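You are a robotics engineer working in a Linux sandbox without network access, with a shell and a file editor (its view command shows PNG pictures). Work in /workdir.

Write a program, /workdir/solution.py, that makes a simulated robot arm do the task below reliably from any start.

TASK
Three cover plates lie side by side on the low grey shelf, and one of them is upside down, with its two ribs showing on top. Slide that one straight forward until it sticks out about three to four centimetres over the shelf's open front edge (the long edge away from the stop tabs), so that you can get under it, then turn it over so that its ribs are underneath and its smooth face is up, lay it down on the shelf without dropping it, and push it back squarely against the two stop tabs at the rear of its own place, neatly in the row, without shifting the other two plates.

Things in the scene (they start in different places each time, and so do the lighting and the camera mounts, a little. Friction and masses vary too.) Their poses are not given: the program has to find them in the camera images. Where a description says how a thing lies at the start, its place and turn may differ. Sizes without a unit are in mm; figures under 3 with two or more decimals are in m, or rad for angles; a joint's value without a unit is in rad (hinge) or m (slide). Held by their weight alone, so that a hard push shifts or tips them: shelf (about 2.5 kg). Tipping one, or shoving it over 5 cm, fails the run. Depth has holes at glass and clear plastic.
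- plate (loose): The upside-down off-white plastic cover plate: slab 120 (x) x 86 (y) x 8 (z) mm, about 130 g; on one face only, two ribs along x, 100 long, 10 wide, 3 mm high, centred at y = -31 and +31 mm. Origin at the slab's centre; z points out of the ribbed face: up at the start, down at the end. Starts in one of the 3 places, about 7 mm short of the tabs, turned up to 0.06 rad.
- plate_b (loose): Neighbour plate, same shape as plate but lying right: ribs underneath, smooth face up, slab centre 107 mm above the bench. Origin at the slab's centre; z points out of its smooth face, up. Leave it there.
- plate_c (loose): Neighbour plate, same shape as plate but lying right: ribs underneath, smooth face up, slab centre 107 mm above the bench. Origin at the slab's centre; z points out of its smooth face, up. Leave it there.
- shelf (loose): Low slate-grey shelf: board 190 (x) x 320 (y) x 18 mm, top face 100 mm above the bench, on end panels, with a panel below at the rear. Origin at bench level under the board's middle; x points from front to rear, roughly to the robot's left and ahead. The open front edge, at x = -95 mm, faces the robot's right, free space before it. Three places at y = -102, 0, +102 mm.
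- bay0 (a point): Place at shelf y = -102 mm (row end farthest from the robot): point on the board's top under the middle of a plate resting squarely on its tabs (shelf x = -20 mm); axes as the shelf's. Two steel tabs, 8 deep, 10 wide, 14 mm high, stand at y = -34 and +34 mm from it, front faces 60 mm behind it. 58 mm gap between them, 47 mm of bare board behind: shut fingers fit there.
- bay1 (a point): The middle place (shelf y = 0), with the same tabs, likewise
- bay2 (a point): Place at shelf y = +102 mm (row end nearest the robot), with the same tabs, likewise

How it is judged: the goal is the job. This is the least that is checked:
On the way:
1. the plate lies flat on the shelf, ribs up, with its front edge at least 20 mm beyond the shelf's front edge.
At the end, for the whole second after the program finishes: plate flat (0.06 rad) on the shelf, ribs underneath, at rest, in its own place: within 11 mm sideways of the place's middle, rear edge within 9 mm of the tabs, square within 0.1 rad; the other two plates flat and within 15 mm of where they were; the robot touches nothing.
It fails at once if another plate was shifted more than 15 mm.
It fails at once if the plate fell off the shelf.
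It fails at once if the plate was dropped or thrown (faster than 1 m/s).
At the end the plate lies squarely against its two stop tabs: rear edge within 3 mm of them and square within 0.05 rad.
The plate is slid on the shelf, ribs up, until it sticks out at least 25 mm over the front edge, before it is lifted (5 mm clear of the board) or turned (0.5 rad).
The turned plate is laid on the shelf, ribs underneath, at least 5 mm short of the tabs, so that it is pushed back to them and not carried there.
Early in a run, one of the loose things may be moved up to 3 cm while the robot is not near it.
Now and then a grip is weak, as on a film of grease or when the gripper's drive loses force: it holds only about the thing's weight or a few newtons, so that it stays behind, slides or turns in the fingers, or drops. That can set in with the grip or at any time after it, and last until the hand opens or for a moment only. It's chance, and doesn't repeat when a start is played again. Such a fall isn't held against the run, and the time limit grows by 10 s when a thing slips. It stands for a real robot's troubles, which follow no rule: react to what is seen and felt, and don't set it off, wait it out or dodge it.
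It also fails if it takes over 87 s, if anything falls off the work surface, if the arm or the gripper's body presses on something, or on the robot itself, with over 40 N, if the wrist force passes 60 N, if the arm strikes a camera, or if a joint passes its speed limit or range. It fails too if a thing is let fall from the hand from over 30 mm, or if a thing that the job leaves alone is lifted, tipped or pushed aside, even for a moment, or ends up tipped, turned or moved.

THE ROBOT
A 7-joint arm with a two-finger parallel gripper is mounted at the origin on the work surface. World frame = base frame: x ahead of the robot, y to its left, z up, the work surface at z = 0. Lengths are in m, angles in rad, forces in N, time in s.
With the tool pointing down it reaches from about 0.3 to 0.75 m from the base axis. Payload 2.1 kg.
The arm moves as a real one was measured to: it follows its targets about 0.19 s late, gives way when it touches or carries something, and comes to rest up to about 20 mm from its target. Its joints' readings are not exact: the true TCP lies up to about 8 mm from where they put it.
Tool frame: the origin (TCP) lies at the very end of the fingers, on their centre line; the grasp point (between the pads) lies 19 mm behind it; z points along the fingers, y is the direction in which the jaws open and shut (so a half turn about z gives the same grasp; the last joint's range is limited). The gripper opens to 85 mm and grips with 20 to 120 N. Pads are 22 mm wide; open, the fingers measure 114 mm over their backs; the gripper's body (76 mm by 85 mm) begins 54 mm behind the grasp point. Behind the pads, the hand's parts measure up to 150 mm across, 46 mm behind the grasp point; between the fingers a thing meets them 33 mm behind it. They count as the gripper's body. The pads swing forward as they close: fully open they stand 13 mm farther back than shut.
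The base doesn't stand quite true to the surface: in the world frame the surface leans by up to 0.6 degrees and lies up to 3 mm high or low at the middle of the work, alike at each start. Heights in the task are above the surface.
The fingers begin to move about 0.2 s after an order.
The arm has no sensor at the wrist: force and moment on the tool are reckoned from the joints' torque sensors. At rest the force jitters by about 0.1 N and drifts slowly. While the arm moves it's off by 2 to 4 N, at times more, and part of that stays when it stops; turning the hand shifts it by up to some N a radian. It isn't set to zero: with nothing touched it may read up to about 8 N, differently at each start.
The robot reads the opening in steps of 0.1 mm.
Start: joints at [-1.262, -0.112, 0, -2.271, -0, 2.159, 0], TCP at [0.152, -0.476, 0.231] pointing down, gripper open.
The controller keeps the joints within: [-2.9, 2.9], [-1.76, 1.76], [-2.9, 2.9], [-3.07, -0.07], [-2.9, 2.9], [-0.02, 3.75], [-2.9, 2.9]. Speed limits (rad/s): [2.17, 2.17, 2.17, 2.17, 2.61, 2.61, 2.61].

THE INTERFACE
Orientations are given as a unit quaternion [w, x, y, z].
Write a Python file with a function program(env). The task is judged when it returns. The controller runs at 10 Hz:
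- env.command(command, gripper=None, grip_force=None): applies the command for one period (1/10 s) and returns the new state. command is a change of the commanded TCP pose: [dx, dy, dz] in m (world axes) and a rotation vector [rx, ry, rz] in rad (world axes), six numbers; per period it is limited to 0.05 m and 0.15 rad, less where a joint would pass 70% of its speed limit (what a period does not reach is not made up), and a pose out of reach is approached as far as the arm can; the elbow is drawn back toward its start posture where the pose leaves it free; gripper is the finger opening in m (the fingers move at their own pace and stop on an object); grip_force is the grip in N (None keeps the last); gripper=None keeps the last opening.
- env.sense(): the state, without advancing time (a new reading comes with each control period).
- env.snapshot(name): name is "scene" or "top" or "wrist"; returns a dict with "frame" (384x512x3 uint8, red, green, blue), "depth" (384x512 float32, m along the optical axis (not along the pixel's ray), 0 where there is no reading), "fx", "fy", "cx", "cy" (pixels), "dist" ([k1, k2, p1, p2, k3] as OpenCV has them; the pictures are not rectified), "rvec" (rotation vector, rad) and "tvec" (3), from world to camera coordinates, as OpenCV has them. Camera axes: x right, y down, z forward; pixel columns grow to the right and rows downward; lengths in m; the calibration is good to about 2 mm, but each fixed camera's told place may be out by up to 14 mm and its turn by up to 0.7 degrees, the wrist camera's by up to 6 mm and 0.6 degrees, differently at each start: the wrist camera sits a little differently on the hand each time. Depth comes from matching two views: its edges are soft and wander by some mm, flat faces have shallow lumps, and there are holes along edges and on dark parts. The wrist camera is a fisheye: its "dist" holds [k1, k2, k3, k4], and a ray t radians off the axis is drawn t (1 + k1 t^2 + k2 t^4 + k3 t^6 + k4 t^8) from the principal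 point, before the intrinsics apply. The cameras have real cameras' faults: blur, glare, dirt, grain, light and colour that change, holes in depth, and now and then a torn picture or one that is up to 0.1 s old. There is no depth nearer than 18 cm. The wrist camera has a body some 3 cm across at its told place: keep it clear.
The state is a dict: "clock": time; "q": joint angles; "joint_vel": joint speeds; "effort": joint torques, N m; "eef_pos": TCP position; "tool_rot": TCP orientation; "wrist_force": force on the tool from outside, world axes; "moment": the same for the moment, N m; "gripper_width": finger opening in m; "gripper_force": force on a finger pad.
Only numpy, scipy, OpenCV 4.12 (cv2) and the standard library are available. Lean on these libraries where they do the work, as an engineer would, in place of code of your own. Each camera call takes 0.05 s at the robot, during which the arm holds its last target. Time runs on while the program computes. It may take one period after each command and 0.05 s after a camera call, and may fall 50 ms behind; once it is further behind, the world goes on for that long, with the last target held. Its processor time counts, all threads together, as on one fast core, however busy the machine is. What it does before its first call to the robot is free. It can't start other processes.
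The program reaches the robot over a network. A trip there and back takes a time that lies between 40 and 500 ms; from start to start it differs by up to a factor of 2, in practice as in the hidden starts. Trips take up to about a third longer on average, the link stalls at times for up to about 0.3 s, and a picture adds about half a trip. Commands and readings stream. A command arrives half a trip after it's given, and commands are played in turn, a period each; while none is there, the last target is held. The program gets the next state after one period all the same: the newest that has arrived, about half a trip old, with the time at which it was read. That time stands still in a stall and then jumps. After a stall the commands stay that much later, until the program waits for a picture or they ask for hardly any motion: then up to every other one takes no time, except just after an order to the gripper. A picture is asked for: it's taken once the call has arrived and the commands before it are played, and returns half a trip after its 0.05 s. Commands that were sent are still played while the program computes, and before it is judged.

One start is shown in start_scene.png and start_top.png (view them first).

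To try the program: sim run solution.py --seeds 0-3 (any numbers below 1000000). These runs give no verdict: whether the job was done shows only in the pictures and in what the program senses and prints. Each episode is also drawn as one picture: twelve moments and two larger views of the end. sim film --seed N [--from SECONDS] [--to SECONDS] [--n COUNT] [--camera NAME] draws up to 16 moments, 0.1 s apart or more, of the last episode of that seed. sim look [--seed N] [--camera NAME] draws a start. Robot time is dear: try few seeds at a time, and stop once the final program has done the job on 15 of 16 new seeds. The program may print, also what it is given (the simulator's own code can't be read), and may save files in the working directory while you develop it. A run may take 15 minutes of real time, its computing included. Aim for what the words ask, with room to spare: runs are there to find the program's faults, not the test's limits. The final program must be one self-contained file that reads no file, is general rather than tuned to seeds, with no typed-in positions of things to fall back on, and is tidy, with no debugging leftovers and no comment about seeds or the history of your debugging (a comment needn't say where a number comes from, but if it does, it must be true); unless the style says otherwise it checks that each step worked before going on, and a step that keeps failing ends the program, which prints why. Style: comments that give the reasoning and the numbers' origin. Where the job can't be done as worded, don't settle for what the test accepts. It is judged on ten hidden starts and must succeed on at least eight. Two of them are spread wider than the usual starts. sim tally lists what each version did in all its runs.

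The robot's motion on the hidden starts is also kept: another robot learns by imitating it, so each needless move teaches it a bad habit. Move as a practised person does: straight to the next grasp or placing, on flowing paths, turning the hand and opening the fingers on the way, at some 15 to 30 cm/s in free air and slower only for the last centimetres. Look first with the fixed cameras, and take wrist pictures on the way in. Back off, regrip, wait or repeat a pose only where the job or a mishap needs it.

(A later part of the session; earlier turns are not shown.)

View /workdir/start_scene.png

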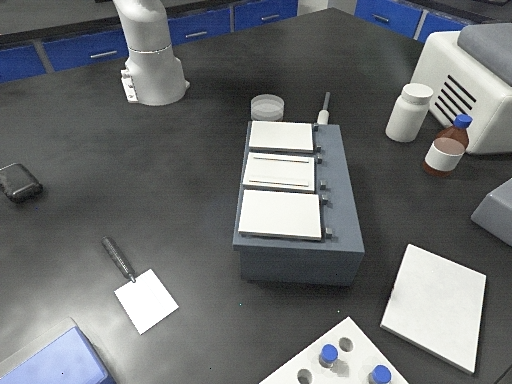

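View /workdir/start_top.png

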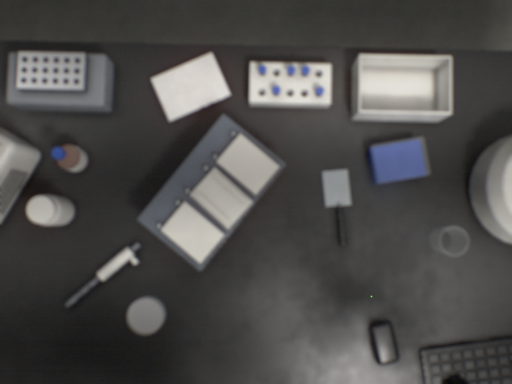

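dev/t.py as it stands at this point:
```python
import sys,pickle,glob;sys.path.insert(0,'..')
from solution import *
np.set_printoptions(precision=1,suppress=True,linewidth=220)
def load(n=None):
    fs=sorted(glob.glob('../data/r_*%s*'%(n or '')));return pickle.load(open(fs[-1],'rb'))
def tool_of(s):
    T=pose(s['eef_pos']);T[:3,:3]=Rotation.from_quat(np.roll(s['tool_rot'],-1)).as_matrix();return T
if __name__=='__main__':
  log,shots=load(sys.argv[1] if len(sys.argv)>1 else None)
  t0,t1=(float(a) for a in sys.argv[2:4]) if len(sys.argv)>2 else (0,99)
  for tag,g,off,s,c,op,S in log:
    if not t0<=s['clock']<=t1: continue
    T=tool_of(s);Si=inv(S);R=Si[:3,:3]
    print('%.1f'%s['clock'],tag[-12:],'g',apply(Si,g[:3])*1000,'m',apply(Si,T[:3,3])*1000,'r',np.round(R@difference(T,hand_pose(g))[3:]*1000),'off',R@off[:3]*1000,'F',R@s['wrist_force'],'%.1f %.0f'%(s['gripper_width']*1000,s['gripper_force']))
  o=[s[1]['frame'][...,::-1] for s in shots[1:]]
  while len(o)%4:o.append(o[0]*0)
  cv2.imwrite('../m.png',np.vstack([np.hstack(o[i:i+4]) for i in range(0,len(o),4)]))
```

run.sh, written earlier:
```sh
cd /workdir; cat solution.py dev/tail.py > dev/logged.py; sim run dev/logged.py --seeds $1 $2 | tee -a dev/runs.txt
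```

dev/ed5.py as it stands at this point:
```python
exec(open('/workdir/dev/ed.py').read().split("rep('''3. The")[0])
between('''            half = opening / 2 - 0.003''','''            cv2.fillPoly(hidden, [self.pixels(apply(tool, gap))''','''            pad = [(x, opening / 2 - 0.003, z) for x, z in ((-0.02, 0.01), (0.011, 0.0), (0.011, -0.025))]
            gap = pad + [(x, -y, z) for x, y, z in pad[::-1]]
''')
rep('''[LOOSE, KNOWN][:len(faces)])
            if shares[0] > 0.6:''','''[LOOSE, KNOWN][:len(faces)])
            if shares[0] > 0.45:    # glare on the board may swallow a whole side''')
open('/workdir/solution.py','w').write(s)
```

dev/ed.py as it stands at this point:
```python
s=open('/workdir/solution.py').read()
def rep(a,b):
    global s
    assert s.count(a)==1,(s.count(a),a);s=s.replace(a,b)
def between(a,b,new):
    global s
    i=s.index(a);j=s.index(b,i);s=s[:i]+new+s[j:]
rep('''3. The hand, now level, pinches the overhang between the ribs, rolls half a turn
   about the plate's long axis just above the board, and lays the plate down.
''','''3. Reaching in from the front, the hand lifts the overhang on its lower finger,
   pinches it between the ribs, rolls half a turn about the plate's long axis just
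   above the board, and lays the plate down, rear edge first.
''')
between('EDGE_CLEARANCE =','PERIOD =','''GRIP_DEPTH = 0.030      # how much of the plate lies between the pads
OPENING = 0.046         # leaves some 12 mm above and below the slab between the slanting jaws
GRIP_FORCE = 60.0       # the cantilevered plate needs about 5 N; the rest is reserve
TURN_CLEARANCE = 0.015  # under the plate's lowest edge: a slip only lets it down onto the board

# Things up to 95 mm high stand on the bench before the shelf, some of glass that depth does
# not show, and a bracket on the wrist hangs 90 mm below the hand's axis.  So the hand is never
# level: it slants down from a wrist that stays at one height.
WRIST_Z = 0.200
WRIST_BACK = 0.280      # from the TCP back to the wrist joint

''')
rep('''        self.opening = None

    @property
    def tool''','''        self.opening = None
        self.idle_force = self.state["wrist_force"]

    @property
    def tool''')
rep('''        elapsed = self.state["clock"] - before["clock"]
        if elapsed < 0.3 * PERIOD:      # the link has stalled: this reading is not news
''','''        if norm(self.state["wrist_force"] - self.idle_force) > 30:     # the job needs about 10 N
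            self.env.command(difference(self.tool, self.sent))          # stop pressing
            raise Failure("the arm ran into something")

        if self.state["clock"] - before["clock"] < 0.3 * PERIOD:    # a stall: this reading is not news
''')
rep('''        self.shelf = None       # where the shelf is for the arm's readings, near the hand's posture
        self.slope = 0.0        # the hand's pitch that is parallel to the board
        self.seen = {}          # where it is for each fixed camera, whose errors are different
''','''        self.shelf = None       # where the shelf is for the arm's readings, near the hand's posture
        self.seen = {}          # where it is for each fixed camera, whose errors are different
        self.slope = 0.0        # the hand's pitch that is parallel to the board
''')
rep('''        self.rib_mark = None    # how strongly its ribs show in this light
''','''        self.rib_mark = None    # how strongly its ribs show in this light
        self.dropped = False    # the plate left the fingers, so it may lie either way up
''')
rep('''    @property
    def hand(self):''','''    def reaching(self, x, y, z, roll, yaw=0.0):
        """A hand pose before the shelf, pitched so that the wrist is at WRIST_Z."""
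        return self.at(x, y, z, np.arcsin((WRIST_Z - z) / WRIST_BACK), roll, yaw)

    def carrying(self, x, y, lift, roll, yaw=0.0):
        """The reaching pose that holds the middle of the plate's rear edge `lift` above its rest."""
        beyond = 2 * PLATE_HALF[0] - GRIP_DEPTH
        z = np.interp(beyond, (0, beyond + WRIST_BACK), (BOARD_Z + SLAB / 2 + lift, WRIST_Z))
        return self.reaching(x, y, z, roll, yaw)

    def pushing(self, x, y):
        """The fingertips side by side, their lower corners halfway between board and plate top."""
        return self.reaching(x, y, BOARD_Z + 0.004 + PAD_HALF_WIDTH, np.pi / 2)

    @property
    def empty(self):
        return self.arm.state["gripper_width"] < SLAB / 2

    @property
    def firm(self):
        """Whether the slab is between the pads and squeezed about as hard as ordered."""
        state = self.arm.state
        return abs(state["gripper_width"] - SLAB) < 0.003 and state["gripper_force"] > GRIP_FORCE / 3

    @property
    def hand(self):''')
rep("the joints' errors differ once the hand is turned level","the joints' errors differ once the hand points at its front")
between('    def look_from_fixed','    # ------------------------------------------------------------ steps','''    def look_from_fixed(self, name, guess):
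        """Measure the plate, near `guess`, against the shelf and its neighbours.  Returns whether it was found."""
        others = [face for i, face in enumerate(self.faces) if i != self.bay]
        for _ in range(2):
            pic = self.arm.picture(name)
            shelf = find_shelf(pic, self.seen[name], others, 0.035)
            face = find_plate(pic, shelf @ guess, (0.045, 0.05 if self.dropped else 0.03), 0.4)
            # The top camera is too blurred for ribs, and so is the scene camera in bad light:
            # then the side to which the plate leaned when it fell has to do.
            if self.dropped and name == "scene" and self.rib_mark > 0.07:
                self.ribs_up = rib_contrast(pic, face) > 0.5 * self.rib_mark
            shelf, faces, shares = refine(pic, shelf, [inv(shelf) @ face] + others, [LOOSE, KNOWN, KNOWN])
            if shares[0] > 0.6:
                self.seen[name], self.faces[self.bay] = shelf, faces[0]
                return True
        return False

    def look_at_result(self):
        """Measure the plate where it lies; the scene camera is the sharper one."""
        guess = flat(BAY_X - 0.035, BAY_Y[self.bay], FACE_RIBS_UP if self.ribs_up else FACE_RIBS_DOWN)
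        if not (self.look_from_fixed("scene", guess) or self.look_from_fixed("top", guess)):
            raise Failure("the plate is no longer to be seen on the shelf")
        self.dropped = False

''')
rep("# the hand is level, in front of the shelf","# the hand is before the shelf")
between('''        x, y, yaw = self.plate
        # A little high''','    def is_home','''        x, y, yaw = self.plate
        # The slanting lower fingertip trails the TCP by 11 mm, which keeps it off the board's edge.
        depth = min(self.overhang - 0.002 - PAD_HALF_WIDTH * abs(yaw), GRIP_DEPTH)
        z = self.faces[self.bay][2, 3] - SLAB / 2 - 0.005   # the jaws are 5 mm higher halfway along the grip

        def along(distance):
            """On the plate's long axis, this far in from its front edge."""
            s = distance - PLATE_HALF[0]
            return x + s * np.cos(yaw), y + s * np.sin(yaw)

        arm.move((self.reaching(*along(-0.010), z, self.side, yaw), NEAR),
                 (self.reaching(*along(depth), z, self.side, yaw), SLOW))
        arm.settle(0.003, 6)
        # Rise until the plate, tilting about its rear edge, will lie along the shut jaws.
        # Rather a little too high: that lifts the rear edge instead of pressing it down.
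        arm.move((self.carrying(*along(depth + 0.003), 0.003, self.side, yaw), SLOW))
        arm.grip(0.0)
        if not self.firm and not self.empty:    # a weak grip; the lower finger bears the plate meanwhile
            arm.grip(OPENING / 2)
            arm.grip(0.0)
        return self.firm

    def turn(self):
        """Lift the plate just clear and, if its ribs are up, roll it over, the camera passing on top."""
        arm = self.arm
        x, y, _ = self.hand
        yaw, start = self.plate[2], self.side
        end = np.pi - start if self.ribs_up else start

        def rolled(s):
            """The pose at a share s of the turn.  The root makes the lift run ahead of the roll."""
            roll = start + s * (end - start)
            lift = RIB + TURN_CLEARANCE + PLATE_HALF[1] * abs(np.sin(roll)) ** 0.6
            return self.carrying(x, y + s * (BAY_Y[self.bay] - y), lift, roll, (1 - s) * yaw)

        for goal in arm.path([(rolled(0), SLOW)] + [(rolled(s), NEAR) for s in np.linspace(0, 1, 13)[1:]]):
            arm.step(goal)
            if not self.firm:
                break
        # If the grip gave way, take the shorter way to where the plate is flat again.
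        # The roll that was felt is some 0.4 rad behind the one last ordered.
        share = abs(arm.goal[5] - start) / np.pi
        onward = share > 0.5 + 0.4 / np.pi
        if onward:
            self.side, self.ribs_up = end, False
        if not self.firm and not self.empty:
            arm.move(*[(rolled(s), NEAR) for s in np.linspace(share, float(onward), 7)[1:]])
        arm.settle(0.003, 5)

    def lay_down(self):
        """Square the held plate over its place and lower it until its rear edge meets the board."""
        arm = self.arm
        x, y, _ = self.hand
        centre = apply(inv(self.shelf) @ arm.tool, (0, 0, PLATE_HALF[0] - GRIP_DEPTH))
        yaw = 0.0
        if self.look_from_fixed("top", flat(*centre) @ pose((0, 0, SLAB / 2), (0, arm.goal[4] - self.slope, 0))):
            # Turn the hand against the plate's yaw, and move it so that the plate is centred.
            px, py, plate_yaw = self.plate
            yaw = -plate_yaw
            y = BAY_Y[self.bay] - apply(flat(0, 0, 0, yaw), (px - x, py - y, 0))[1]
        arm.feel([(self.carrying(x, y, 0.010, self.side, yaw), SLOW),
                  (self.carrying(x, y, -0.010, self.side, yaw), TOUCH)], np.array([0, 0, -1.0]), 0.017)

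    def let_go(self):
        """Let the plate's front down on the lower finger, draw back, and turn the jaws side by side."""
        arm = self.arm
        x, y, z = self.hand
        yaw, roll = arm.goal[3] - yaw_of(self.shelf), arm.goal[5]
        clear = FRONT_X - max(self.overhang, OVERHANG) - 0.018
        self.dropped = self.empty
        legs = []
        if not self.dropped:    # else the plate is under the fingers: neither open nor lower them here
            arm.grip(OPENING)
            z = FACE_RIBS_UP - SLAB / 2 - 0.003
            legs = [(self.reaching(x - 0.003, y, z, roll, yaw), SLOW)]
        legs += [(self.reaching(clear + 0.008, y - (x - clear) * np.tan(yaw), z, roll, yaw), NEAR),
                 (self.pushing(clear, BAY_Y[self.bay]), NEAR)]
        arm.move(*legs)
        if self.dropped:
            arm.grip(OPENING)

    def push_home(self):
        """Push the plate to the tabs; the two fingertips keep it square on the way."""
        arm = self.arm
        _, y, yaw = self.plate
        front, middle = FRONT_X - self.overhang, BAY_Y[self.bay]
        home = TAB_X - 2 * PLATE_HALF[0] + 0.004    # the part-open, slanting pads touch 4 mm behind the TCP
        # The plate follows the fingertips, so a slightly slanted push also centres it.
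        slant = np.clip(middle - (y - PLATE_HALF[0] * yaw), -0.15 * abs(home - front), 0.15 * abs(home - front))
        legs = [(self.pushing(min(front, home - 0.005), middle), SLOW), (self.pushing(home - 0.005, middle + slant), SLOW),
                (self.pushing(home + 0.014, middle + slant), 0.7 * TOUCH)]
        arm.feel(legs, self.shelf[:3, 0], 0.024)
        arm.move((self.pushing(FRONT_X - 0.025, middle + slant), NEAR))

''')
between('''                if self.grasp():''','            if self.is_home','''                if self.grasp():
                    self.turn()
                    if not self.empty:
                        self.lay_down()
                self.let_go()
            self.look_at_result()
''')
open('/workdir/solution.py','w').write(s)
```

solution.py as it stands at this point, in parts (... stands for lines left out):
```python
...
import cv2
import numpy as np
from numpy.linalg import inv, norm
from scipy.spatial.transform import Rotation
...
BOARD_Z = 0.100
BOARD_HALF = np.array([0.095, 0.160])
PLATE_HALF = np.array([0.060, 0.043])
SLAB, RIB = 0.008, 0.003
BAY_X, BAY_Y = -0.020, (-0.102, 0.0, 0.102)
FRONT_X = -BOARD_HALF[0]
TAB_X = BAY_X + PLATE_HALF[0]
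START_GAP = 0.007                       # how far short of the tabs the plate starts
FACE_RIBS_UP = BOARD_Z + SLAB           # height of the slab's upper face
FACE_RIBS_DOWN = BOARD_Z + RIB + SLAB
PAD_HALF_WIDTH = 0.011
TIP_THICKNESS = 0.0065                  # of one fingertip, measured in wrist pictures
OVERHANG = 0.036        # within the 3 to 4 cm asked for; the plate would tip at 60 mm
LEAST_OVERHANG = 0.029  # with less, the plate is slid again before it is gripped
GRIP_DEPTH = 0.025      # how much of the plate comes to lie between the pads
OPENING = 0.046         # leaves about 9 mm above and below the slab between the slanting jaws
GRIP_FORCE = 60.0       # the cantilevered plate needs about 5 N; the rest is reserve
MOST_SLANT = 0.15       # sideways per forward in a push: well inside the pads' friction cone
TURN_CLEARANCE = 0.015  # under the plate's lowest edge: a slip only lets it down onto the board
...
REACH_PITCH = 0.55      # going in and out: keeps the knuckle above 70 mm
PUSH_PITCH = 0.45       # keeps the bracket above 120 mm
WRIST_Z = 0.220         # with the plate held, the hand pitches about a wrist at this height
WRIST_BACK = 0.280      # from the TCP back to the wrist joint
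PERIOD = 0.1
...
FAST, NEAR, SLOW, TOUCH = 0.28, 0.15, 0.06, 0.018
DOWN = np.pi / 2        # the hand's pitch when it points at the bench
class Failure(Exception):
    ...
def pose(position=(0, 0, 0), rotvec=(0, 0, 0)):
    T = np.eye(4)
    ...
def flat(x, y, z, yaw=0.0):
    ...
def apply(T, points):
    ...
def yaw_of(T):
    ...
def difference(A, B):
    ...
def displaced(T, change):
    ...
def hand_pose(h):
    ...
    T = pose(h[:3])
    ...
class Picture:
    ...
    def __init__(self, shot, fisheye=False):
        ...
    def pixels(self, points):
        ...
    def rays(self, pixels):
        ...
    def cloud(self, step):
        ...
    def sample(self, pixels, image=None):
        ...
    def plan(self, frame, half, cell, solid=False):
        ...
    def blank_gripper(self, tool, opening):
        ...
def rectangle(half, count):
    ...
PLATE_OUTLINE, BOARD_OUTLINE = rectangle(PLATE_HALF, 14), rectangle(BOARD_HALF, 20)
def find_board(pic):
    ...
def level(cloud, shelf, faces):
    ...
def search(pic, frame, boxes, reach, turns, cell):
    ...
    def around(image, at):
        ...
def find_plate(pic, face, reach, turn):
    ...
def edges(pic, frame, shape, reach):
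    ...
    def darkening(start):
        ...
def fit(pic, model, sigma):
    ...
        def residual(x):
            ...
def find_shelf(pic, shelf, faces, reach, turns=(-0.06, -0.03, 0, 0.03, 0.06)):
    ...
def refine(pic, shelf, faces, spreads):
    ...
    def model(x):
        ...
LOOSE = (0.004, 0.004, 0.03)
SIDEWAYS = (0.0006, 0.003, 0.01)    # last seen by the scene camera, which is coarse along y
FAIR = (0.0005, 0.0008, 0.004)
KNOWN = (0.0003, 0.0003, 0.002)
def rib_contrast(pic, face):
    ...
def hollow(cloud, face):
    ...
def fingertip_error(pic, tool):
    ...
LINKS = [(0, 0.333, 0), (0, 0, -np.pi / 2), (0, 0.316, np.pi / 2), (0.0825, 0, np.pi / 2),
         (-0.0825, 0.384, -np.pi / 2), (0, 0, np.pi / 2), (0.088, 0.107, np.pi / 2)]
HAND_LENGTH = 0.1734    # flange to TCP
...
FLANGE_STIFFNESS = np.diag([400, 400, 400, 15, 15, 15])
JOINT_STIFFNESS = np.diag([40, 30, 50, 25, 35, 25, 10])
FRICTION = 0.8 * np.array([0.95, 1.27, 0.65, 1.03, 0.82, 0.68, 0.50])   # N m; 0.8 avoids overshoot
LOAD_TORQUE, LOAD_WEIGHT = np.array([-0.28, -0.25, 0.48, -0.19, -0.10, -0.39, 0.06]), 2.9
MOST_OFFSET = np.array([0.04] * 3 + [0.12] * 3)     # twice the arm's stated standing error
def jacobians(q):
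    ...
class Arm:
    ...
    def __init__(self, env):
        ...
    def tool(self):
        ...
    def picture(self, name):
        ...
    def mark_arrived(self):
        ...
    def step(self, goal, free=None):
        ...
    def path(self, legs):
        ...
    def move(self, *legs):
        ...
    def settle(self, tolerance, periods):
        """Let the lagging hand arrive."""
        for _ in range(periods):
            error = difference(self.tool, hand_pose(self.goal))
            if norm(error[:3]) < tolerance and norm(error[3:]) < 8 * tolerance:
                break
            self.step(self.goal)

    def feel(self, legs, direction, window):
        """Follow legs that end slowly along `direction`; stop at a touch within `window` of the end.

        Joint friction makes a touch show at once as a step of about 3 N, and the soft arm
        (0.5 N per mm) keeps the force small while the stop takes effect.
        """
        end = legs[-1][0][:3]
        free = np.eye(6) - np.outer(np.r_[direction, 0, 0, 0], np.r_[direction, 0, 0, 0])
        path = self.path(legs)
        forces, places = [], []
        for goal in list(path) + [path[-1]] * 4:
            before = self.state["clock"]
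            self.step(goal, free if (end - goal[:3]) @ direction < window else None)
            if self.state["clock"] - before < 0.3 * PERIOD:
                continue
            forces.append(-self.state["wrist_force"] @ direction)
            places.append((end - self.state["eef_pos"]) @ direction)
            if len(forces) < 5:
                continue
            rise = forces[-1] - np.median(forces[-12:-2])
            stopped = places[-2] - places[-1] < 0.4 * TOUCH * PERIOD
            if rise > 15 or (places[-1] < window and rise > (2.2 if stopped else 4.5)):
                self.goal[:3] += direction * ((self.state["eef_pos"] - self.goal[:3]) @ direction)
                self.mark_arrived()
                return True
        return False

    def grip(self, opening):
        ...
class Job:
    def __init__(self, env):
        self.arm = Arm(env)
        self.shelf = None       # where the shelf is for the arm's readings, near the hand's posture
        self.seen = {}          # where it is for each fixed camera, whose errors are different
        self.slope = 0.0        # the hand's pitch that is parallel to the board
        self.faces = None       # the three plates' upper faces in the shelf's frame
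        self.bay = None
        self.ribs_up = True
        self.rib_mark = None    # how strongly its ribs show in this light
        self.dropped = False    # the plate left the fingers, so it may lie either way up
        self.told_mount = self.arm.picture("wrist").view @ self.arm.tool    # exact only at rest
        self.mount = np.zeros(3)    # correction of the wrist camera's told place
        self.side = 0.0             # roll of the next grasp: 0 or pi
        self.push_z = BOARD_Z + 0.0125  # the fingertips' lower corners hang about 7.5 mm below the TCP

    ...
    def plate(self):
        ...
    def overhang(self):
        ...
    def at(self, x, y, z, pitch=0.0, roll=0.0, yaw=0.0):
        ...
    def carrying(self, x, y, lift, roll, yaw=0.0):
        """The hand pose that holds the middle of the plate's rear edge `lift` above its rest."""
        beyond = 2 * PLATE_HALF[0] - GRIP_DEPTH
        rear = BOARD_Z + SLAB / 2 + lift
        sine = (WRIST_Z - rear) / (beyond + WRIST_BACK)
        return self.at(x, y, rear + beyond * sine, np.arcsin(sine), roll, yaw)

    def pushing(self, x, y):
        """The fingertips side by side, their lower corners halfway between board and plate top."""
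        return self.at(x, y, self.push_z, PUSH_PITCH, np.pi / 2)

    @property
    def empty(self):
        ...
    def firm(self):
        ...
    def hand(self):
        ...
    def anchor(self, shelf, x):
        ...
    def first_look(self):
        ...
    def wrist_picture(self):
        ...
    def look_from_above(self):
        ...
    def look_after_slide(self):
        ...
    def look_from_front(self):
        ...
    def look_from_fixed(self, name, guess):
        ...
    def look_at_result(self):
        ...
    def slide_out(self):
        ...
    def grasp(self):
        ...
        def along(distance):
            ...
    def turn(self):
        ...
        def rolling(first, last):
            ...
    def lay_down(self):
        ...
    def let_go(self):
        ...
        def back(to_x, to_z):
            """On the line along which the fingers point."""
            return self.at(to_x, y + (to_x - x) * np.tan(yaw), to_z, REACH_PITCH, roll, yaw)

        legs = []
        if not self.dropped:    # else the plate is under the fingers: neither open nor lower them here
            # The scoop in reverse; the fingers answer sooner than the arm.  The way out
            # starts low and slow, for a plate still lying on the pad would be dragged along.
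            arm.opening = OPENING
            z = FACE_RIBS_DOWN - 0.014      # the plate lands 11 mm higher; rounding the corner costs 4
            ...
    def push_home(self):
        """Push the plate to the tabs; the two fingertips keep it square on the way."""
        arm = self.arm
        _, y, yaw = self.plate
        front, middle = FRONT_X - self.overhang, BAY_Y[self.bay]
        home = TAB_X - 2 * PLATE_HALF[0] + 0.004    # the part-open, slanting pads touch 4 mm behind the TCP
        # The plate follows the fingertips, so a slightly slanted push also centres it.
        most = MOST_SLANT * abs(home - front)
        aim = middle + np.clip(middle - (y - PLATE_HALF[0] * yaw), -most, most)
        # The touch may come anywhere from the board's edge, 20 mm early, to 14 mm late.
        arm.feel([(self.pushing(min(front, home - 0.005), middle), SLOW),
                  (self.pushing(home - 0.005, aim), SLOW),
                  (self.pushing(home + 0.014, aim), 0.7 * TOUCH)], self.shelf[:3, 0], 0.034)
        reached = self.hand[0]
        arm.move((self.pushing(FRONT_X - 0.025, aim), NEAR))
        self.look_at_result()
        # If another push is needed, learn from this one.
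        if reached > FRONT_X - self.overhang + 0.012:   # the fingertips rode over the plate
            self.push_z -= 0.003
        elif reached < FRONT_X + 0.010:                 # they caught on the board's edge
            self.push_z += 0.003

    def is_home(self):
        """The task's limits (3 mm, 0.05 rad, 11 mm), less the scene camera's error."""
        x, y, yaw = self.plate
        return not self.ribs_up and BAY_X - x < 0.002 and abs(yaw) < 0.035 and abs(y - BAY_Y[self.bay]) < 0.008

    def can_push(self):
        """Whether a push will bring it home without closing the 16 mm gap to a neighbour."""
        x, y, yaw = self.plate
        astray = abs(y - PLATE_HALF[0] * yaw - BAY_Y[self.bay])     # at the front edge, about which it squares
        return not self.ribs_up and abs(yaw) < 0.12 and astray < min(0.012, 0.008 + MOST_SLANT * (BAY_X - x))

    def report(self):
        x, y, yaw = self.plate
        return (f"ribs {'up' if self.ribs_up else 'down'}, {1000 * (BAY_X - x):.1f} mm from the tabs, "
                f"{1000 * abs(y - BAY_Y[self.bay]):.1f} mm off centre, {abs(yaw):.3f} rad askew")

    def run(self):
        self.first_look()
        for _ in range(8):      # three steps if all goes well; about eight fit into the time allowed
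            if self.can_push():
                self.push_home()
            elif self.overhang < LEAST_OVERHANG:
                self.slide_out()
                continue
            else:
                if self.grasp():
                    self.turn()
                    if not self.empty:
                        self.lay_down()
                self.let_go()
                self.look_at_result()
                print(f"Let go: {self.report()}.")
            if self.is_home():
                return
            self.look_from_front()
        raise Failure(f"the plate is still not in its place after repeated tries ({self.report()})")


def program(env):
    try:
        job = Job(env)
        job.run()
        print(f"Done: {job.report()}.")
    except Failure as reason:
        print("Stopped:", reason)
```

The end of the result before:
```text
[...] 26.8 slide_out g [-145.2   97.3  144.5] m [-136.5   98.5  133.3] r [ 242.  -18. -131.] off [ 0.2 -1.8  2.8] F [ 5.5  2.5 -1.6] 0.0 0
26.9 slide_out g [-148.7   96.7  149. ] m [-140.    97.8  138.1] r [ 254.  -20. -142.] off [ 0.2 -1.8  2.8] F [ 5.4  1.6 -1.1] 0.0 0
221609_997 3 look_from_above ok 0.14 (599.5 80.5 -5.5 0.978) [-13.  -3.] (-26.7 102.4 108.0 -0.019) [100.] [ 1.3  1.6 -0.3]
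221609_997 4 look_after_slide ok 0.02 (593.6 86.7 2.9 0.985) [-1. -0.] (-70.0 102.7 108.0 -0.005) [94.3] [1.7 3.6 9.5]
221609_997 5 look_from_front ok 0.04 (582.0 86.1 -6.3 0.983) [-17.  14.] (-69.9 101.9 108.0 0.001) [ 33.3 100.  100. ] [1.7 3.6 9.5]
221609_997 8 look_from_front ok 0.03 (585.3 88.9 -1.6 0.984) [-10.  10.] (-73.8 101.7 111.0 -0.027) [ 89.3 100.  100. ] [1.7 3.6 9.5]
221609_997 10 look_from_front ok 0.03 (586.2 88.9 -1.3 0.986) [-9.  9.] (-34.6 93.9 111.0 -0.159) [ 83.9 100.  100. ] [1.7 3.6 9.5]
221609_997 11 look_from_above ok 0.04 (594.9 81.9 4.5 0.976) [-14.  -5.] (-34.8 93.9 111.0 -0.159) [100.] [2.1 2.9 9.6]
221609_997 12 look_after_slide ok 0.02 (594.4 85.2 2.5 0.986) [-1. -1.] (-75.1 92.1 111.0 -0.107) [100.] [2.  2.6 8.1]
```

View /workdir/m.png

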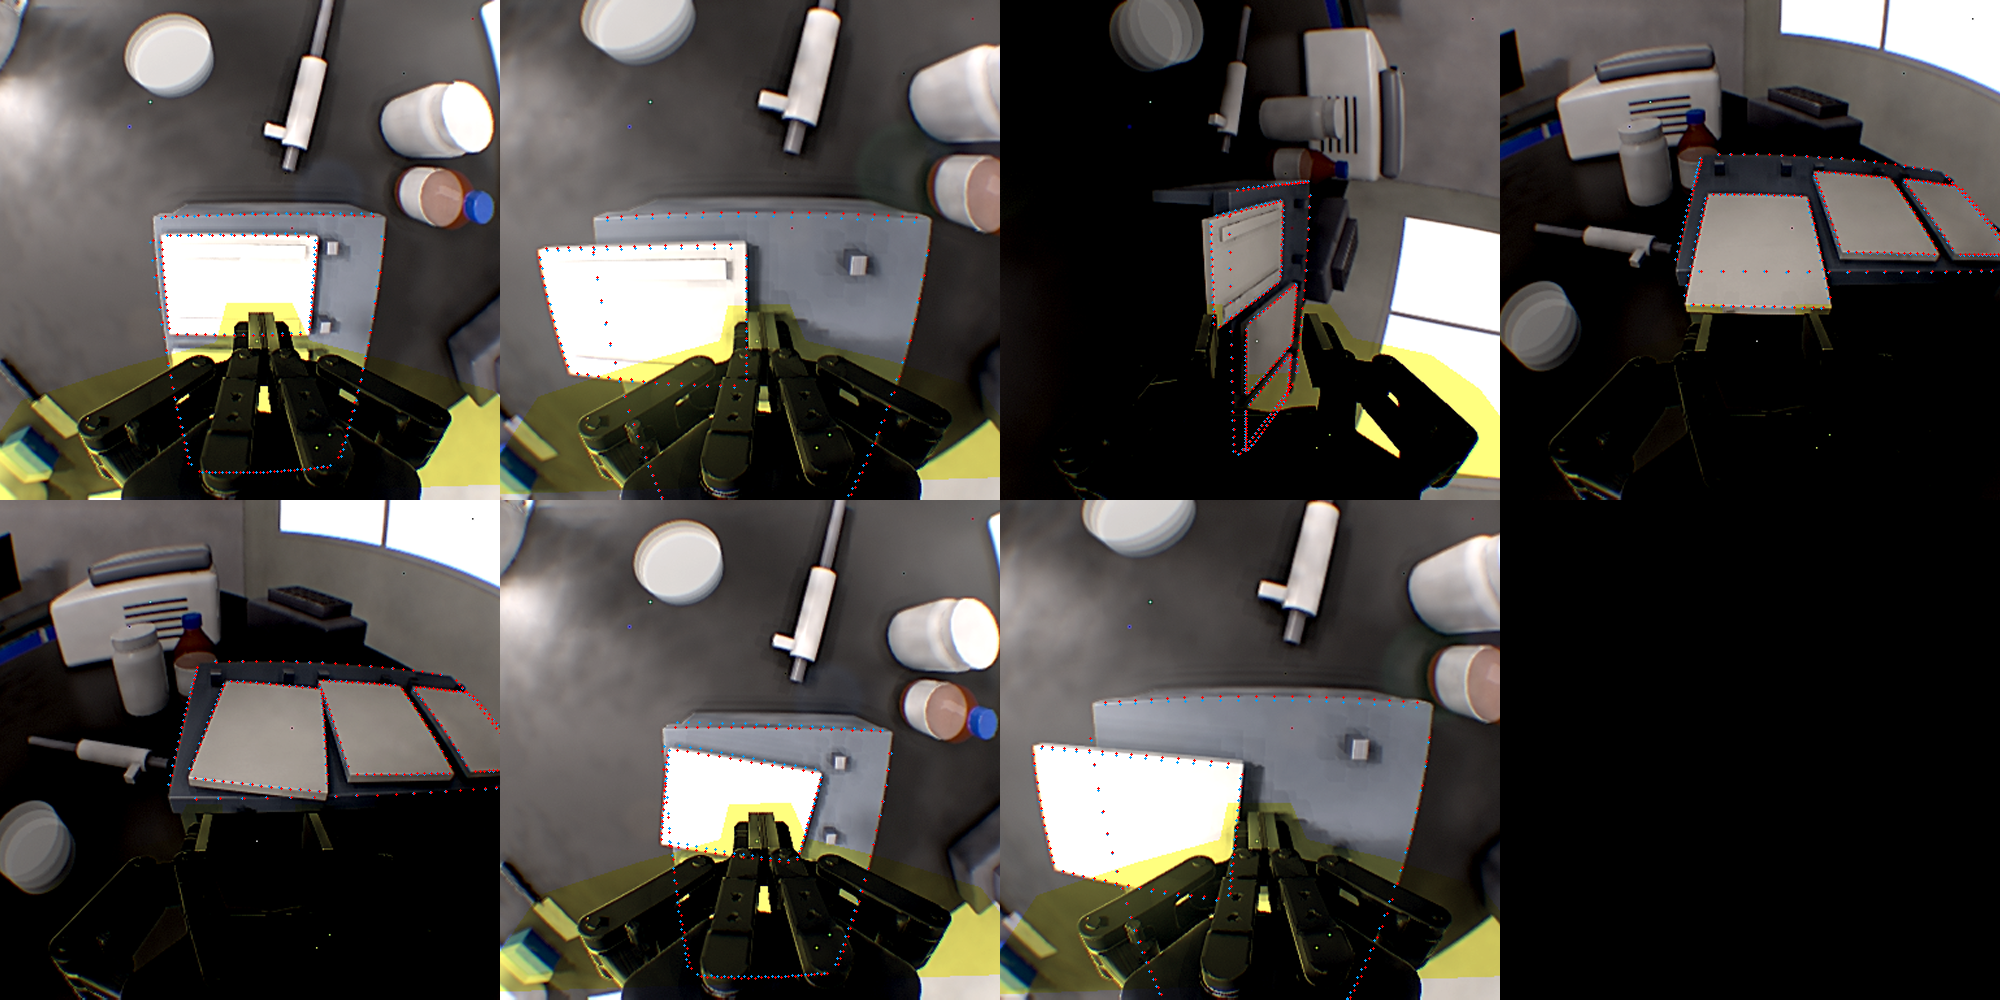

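```bash
cd /workdir; cat > dev/ed10.py <<'E'
exec(open('/workdir/dev/ed.py').read().split("rep('''3. The")[0])
rep('''    def feel(self, legs, direction, window):''','''    def feel(self, legs, direction, window, rubbing=False):''')
rep('''        (0.5 N per mm) keeps the force small while the stop takes effect.
''','''        (0.5 N per mm) keeps the force small while the stop takes effect.  If the pads are
        `rubbing` on something all the way, no error is corrected: that would only build up force.
''')
rep('''            self.step(goal, free if (end - goal[:3]) @ direction < window else None)
''','''            if rubbing:
                self.step(goal, np.zeros((6, 6)))
            else:
                self.step(goal, free if (end - goal[:3]) @ direction < window else None)
''')
rep('''    def pushing(self, x, y):''','''    def pushing(self, x, y, above=0.0):''')
rep("self.at(x, y, self.push_z, PUSH_PITCH","self.at(x, y, self.push_z + above, PUSH_PITCH")
between("        # The touch may come anywhere","    def is_home",'''        # The touch may come anywhere from the board's edge, 20 mm early, to 14 mm late.
        touched = arm.feel([(self.pushing(min(self.hand[0], front - 0.008), middle), SLOW),
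                            (self.pushing(min(front, home - 0.005), middle), SLOW),
                            (self.pushing(home - 0.005, aim), SLOW),
                            (self.pushing(home + 0.014, aim), 0.7 * TOUCH)], self.shelf[:3, 0], 0.034, rubbing=True)
        # The slanting pads bear on the plate's upper edge: leave upward, or they draw it back.
        reached = self.hand[0]
        arm.move((self.pushing(reached - 0.007, aim, 0.009), SLOW), (self.pushing(FRONT_X - 0.025, aim, 0.015), NEAR))
        # In case another push is needed:
        if not touched:                     # the fingertips passed over the plate
            self.push_z -= 0.003
        elif reached < FRONT_X + 0.010:     # they caught on the board's edge
            self.push_z += 0.003

''')
rep("abs(yaw) < 0.12 and astray","abs(yaw) < 0.25 and astray")
between("    def run(self):","def program",'''    def relay(self):
        """Slide the plate out if need be, pick it up, and lay it down again, ribs underneath."""
        for _ in range(3):
            if self.overhang < LEAST_OVERHANG:
                self.slide_out()
        if self.overhang < LEAST_OVERHANG:
            raise Failure("the plate does not come forward over the edge")
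        if self.grasp():
            self.turn()
            if not self.empty:
                self.lay_down()
        self.let_go()
        self.look_at_result()
        print(f"Let go: {self.report()}.")

    def run(self):
        self.first_look()
        for _ in range(6):      # two rounds if all goes well; about six fit into the time allowed
            if self.can_push():
                self.push_home()
                self.look_at_result()
            else:
                self.relay()
            if self.is_home():
                return
            self.look_from_front()
        raise Failure(f"the plate is still not in its place after repeated tries ({self.report()})")


''')
s=s.replace("def relay(","def pick_and_lay(").replace("self.relay()","self.pick_and_lay()")
open('/workdir/solution.py','w').write(s)
E
python3 dev/ed10.py; sed -i "s/'report'/'report','pick_and_lay'/" dev/tail.py; awk 'length>120{print FNR": "length}' solution.py; sh dev/run.sh 203 | tail -8; cd dev; n=$(ls -t ../data | head -1 | cut -c3-12); python3 t.py $n 22 27 | cut -c1-150
cat > off2.py <<'E'

# test: make the first push leave the plate 13 mm off centre, so that it must be slid out and laid again
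_ph=Job.push_home
def _ph2(s):
    global BAY_Y
    if not hasattr(Job,'once'):
        Job.once=1;old=BAY_Y;BAY_Y=tuple(y+.006 for y in old);f=s.faces[s.bay];s.faces[s.bay]=flat(0,-.012,0)@f;_ph(s);BAY_Y=old
    else:_ph(s)
Job.push_home=_ph2
E
cd ..; (cat solution.py dev/tail.py dev/off2.py) > dev/faulty.py; sim run dev/faulty.py --seeds 12 | tee -a dev/runs.txt; sim tally | tail -3
```

```text
    Let go: ribs down, 53.0 mm from the tabs, 0.2 mm off centre, 0.044 rad askew.
    22.5 look_from_front bay 2 S (586.2 90.0 -0.1 0.986) P (-72.9 102.7 111.0 -0.046) dn [0.86 1.   1.  ] 
    25.2    feel True [-74.2  96.2 114.6] w 46.0 f 2.3
    26.5 look_from_fixed bay 2 S (586.2 90.0 -0.1 0.986) P (-19.4 102.0 111.0 -0.004) dn [1.   1.   0.96] 
    Done: ribs down, -0.6 mm from the tabs, 0.0 mm off centre, 0.004 rad askew.
    /workdir/data/r_221708_703.pkl
seed 203 drawn, picture: /workdir/pics/film_78_203.png
1 run
22.6 sh_home.feel g [-148.5  103.6  108.8] m [-148.8  104.6  108.4] r [-4.  3. -2.] off [-0.5  1.1  1.3] F [6.5 3.3 1.3] 46.0 0
22.8 sh_home.feel g [-148.4  103.4  109.1] m [-148.8  104.6  108.4] r [-5.  4. -2.] off [-0.5  1.1  1.3] F [6.5 3.7 1.2] 46.0 0
22.9 sh_home.feel g [-147.4  103.   110.1] m [-148.7  104.1  108.7] r [-5.  5. -3.] off [-0.5  1.1  1.3] F [6.6 3.8 1. ] 46.0 0
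22.9 sh_home.feel g [-144.7  102.5  111.3] m [-148.4  103.1  109.5] r [-7.  7. -3.] off [-0.5  1.1  1.3] F [6.3 3.9 1.1] 46.0 0
23.1 sh_home.feel g [-140.2  102.1  112.2] m [-147.5  102.   110.7] r [-10.   6.  -3.] off [-0.5  1.1  1.3] F [6.1 3.6 0.3] 46.0 0
23.1 sh_home.feel g [-134.5  101.9  112.5] m [-145.3  101.3  111.8] r [-12.   5.  -2.] off [-0.5  1.1  1.3] F [5.9 3.1 0.4] 46.0 0
23.2 sh_home.feel g [-128.5  101.6  112.5] m [-142.   100.8  112.9] r [-13.   1.  -2.] off [-0.5  1.1  1.3] F [5.7 3.1 0. ] 46.0 0
23.3 sh_home.feel g [-122.5  101.3  112.5] m [-135.7  100.4  114.5] r [-14.  -5.  -2.] off [-0.5  1.1  1.3] F [4.6 3.6 0.9] 46.0 0
23.4 sh_home.feel g [-116.5  100.9  112.5] m [-129.6  100.1  114.7] r [-14.  -7.  -2.] off [-0.5  1.1  1.3] F [4.1 3.8 1.3] 46.0 0
23.5 sh_home.feel g [-110.6  100.5  112.5] m [-124.7   99.5  114.8] r [-15.  -8.  -2.] off [-0.5  1.1  1.3] F [4.5 3.6 1.1] 46.0 0
23.6 sh_home.feel g [-104.6  100.2  112.5] m [-117.9   99.2  114.8] r [-16.  -8.  -1.] off [-0.5  1.1  1.3] F [4.3 3.2 1.7] 46.0 0
23.8 sh_home.feel g [-98.6  99.8 112.5] m [-111.9   98.8  114.8] r [-16.  -8.  -1.] off [-0.5  1.1  1.3] F [4.2 3.1 1.7] 46.0 0
23.8 sh_home.feel g [-92.6  99.4 112.5] m [-106.9   98.6  114.8] r [-16.  -8.  -1.] off [-0.5  1.1  1.3] F [4.6 3.  1. ] 46.0 0
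23.9 sh_home.feel g [-87.1  99.  112.5] m [-100.4   98.2  114.8] r [-16.  -8.  -1.] off [-0.5  1.1  1.3] F [3.7 2.8 0.7] 46.0 0
24.0 sh_home.feel g [-82.8  98.8 112.5] m [-94.5  97.9 114.8] r [-16.  -8.  -0.] off [-0.5  1.1  1.3] F [4.  3.7 0.9] 46.0 0
24.1 sh_home.feel g [-80.   98.6 112.5] m [-94.   97.9 114.8] r [-16.  -8.  -0.] off [-0.5  1.1  1.3] F [4.2 3.4 1. ] 46.0 0
24.1 sh_home.feel g [-78.4  98.6 112.5] m [-94.   97.9 114.8] r [-16.  -8.  -0.] off [-0.5  1.1  1.3] F [4.2 3.4 1. ] 46.0 0
24.3 sh_home.feel g [-77.1  98.6 112.5] m [-81.4  97.6 114.8] r [-16.  -7.   3.] off [-0.5  1.1  1.3] F [4.2 3.1 2. ] 46.0 0
24.4 sh_home.feel g [-75.9  98.6 112.5] m [-80.4  97.4 114.8] r [-16.  -7.   3.] off [-0.5  1.1  1.3] F [3.7 3.6 1.9] 46.0 0
24.6 sh_home.feel g [-74.6  98.6 112.5] m [-80.1  97.2 114.7] r [-15.  -8.   2.] off [-0.5  1.1  1.3] F [3.2 3.7 2. ] 46.0 0
24.6 sh_home.feel g [-73.4  98.6 112.5] m [-79.4  97.1 114.7] r [-15.  -8.   1.] off [-0.5  1.1  1.3] F [3.4 3.9 1.9] 46.0 0
24.7 sh_home.feel g [-72.1  98.6 112.5] m [-78.2  97.  114.8] r [-15.  -8.   1.] off [-0.5  1.1  1.3] F [3.8 3.4 1.6] 46.0 0
24.9 sh_home.feel g [-70.8  98.6 112.5] m [-76.8  96.9 114.8] r [-15.  -8.   0.] off [-0.5  1.1  1.3] F [3.7 3.6 1. ] 46.0 0
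24.9 sh_home.feel g [-69.6  98.6 112.5] m [-75.7  97.  114.7] r [-16.  -8.   0.] off [-0.5  1.1  1.3] F [3.6 3.6 1. ] 46.0 0
25.1 sh_home.feel g [-68.3  98.6 112.5] m [-74.4  96.8 114.7] r [-16.  -7.  -0.] off [-0.5  1.1  1.3] F [1.4 3.6 2.3] 46.0 2
25.1 sh_home.feel g [-67.1  98.6 112.5] m [-74.3  96.4 114.7] r [-16.  -7.  -1.] off [-0.5  1.1  1.3] F [2.  4.  2.3] 46.0 1
25.2 sh_home.feel g [-65.8  98.6 112.5] m [-74.2  96.2 114.6] r [-16.  -6.  -2.] off [-0.5  1.1  1.3] F [0.8 4.3 3.1] 46.0 2
25.4 push_home g [-74.2  98.6 112.5] m [-74.1  96.1 114.5] r [-16.  -6.  -3.] off [-0.5  1.1  1.3] F [-0.6  4.8  4. ] 46.0 3
25.4 push_home g [-74.5  98.6 112.9] m [-74.   96.1 114.5] r [-16.  -6.  -3.] off [-0.5  0.6  1.7] F [-1.9  4.9  5.2] 46.0 4
25.6 push_home g [-75.8  98.6 114.5] m [-73.7  96.1 114.5] r [-16.  -6.  -4.] off [-0.5  0.2  2. ] F [-1.4  5.2  4.8] 46.0 4
25.6 push_home g [-79.5  98.6 117.3] m [-73.1  96.2 114.6] r [-16.  -6.  -4.] off [-0.3 -0.1  2.2] F [-0.4  3.8  4.2] 46.0 3
25.8 push_home g [-86.9  98.6 120.8] m [-73.7  96.2 114.4] r [-15.  -5.  -4.] off [-0.1 -0.4  2.3] F [3.9 3.7 2.3] 46.0 1
25.8 push_home g [-97.7  98.6 123.7] m [-74.2  96.4 114.2] r [-14.  -4.  -2.] off [ 0.  -0.6  2.4] F [5.1 3.3 0.6] 46.0 0
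25.9 push_home g [-108.7   98.6  125.8] m [-77.1  96.6 114.2] r [-11.   1.   0.] off [ 0.1 -0.7  2.3] F [5.5 3.4 0.5] 46.0 0
26.1 push_home g [-116.2   98.6  126.9] m [-82.5  96.9 116. ] r [-8.  3.  4.] off [-0.1 -0.8  2.2] F [ 6.5  3.4 -0. ] 46.0 0
26.1 push_home g [-119.4   98.6  127.4] m [-90.7  97.  118.8] r [-6.  5.  7.] off [-0.1 -0.9  1.9] F [6.7 3.3 0.7] 46.0 0
seed 12: ran (54.03 s, 0.79 s of it while the program computed)
  peaks (forces smoothed over 0.04 s; joint_speed as a share of its limit): {'wrist_N': 9.21, 'joint_speed': 0.56}
  printed:
    0.7 first_look bay 1 S (575.1 55.6 -11.7 0.960) P (-27.5 -0.8 108.0 -0.054) up [1. 1. 1.] 
    4.4 look_from_above bay 1 S (579.2 48.1 2.2 0.970) P (-27.6 -1.5 108.0 -0.049) up [1. 1.] [ 1.   2.2 -0.4]
    6.7    feel True [50.7 -3.4 99.7] w -0.0 f 3.4
    8.9 look_after_slide bay 1 S (579.3 48.0 2.0 0.970) P (-71.6 -2.3 108.0 0.003) up [0.81 1.  ] [ 0.9  2.2 -0.7]
    Slid out: the plate overhangs by 37 mm.
    11.7 look_from_front bay 1 S (567.3 50.9 -4.6 0.974) P (-71.4 -2.1 108.0 -0.001) up [1. 1. 1.] 
    14.7    grip None [-100.6   -2.5  135.3] w 6.6 f 60.9
    18.6 look_from_fixed bay 1 S (567.3 50.9 -4.6 0.974) P (-67.6 -1.9 141.3 -0.007) dn [1.   0.95 1.  ] 
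    19.8    feel True [-101.    -6.6  135.5] w 6.6 f 61.1
    22.9 look_from_fixed bay 1 S (567.3 50.9 -4.6 0.974) P (-73.7 0.1 111.0 -0.024) dn [1. 1. 1.] 
    Let go: ribs down, 53.7 mm from the tabs, 0.1 mm off centre, 0.024 rad askew.
    23.2 look_from_front bay 1 S (570.3 55.3 -2.4 0.984) P (-73.7 -0.2 111.0 -0.019) dn [1. 1. 1.] 
    25.5    feel True [-75.6  13.9 113.8] w 46.0 f 1.7
    26.7 look_from_fixed bay 1 S (570.3 55.3 -2.4 0.984) P (-19.7 10.4 111.0 -0.002) dn [1. 1. 1.] 
    27.0 look_from_front bay 1 S (570.3 54.7 -1.9 0.984) P (-19.3 10.7 111.0 -0.000) dn [1. 1. 1.] 
    31.0 look_from_above bay 1 S (579.7 47.7 2.1 0.969) P (-19.6 10.1 111.0 0.000) dn [1. 1.] [ 0.9  2.2 -0.7]
    33.5    feel True [58.1  9.3 99.9] w 0.0 f 5.5
    35.9 look_after_slide bay 1 S (579.7 47.7 2.0 0.969) P (-76.1 12.2 111.0 -0.014) dn [0.76 1.  ] [ 0.9  2.1 -0.8]
    Slid out: the plate overhangs by 41 mm.
    40.0 look_from_front bay 1 S (571.5 51.5 -4.1 0.981) P (-75.6 12.0 111.0 -0.011) dn [1. 1. 1.] 
    43.0    grip None [-105.6   11.9  134.9] w 6.7 f 60.2
    44.3 look_from_fixed bay 1 S (571.5 51.5 -4.1 0.981) P (-69.8 -1.6 137.9 0.010) dn [1.   0.95 1.  ] 
    45.4    feel True [-103.2    2.6  134. ] w 6.7 f 60.4
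    48.6 look_from_fixed bay 1 S (571.5 51.5 -4.1 0.981) P (-78.6 2.0 111.0 0.001) dn [1. 1. 1.] 
    Let go: ribs down, 58.6 mm from the tabs, 2.0 mm off centre, 0.001 rad askew.
    48.9 look_from_front bay 1 S (570.4 55.0 -2.5 0.983) P (-78.4 2.0 111.0 0.006) dn [1. 1. 1.] 
    51.3    feel True [-75.7  -2.4 113.9] w 46.0 f 1.5
    52.6 look_from_fixed bay 1 S (570.4 55.0 -2.5 0.983) P (-19.7 1.5 111.0 -0.002) dn [1. 1. 1.] 
    Done: ribs down, -0.3 mm from the tabs, 1.5 mm off centre, 0.002 rad askew.
    /workdir/data/r_221732_314.pkl
seed 12 drawn, picture: /workdir/pics/film_79_12.png
1 run
version 21, dev/logged.py: 1 runs, on seeds 203; peak wrist force 9 N, highest fall 0 mm, largest shift of a thing to be left alone 1 mm
version 22, dev/faulty.py: 1 runs, on seeds 12; peak wrist force 9 N, highest fall 0 mm, largest shift of a thing to be left alone 0 mm
The program as it stands hasn't run.
```

```bash
cd /workdir; cat > dev/ed11.py <<'E'
exec(open('/workdir/dev/ed.py').read().split("rep('''3. The")[0])
rep("BOARD_Z + 0.0125  # the fingertips' lower corners hang about 7.5 mm below the TCP","BOARD_Z + 0.012   # the lower corners hang 7 mm below the TCP, which runs 1 mm high")
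rep("20 mm early, to 14 mm late.","20 mm early, to 18 mm late.")
rep("home + 0.014, aim), 0.7 * TOUCH)], self.shelf[:3, 0], 0.034,","home + 0.018, aim), 0.7 * TOUCH)], self.shelf[:3, 0], 0.038,")
rep("# the plate lands 11 mm higher; rounding the corner costs 4","# 11 mm below where the plate lands; corner rounding takes 4 mm")
open('/workdir/solution.py','w').write(s)
E
python3 dev/ed11.py; awk 'length>120{print FNR": "length}' solution.py; python3 -m pyflakes solution.py; sim run solution.py --seeds 300-305 | tee -a dev/runs.txt | grep -v -e drawn -e printed; sim tally | tail -1
```

```text
seed 300: ran (26.94 s, 0.4 s of it while the program computed)
  peaks (forces smoothed over 0.04 s; joint_speed as a share of its limit): {'wrist_N': 7.23, 'joint_speed': 0.49}
    Slid out: the plate overhangs by 35 mm.
    The plate has turned 0.09 rad in the fingers: squaring it.
    Let go: ribs down, 52.1 mm from the tabs, 0.2 mm off centre, 0.009 rad askew.
    Done: ribs down, 0.1 mm from the tabs, 0.9 mm off centre, 0.006 rad askew.
seed 301: ran (26.98 s, 0.42 s of it while the program computed)
  peaks (forces smoothed over 0.04 s; joint_speed as a share of its limit): {'wrist_N': 8.59, 'joint_speed': 0.52}
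    Slid out: the plate overhangs by 37 mm.
    The plate has turned 0.16 rad in the fingers: squaring it.
    Let go: ribs down, 48.9 mm from the tabs, 0.4 mm off centre, 0.047 rad askew.
    Done: ribs down, -0.1 mm from the tabs, 0.2 mm off centre, 0.005 rad askew.
seed 302: ran (27.17 s, 0.41 s of it while the program computed)
  peaks (forces smoothed over 0.04 s; joint_speed as a share of its limit): {'wrist_N': 7.89, 'joint_speed': 0.5}
    Slid out: the plate overhangs by 37 mm.
    Let go: ribs down, 55.0 mm from the tabs, 1.1 mm off centre, 0.017 rad askew.
    Done: ribs down, -0.7 mm from the tabs, 1.2 mm off centre, 0.004 rad askew.
seed 303: ran (26.65 s, 0.34 s of it while the program computed)
  peaks (forces smoothed over 0.04 s; joint_speed as a share of its limit): {'wrist_N': 11.9, 'joint_speed': 0.5}
    Slid out: the plate overhangs by 36 mm.
    Let go: ribs down, 56.0 mm from the tabs, 0.4 mm off centre, 0.011 rad askew.
    Done: ribs down, -0.2 mm from the tabs, 0.6 mm off centre, 0.000 rad askew.
seed 304: ran (26.57 s, 0.34 s of it while the program computed)
  peaks (forces smoothed over 0.04 s; joint_speed as a share of its limit): {'wrist_N': 11.74, 'joint_speed': 0.5}
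    Slid out: the plate overhangs by 35 mm.
    The plate has turned 0.06 rad in the fingers: squaring it.
    Let go: ribs down, 53.6 mm from the tabs, 0.2 mm off centre, 0.005 rad askew.
    Done: ribs down, 0.4 mm from the tabs, 0.0 mm off centre, 0.002 rad askew.
seed 305: ran (28.06 s, 0.33 s of it while the program computed)
  peaks (forces smoothed over 0.04 s; joint_speed as a share of its limit): {'wrist_N': 12.1, 'joint_speed': 0.51}
    Slid out: the plate overhangs by 38 mm.
    Let go: ribs down, 57.3 mm from the tabs, 0.8 mm off centre, 0.005 rad askew.
    Done: ribs down, -0.9 mm from the tabs, 0.9 mm off centre, 0.002 rad askew.
6 run
version 23, solution.py as it stands: 6 runs, on seeds 300-305; peak wrist force 12 N, highest fall 0 mm, largest shift of a thing to be left alone 5 mm
```

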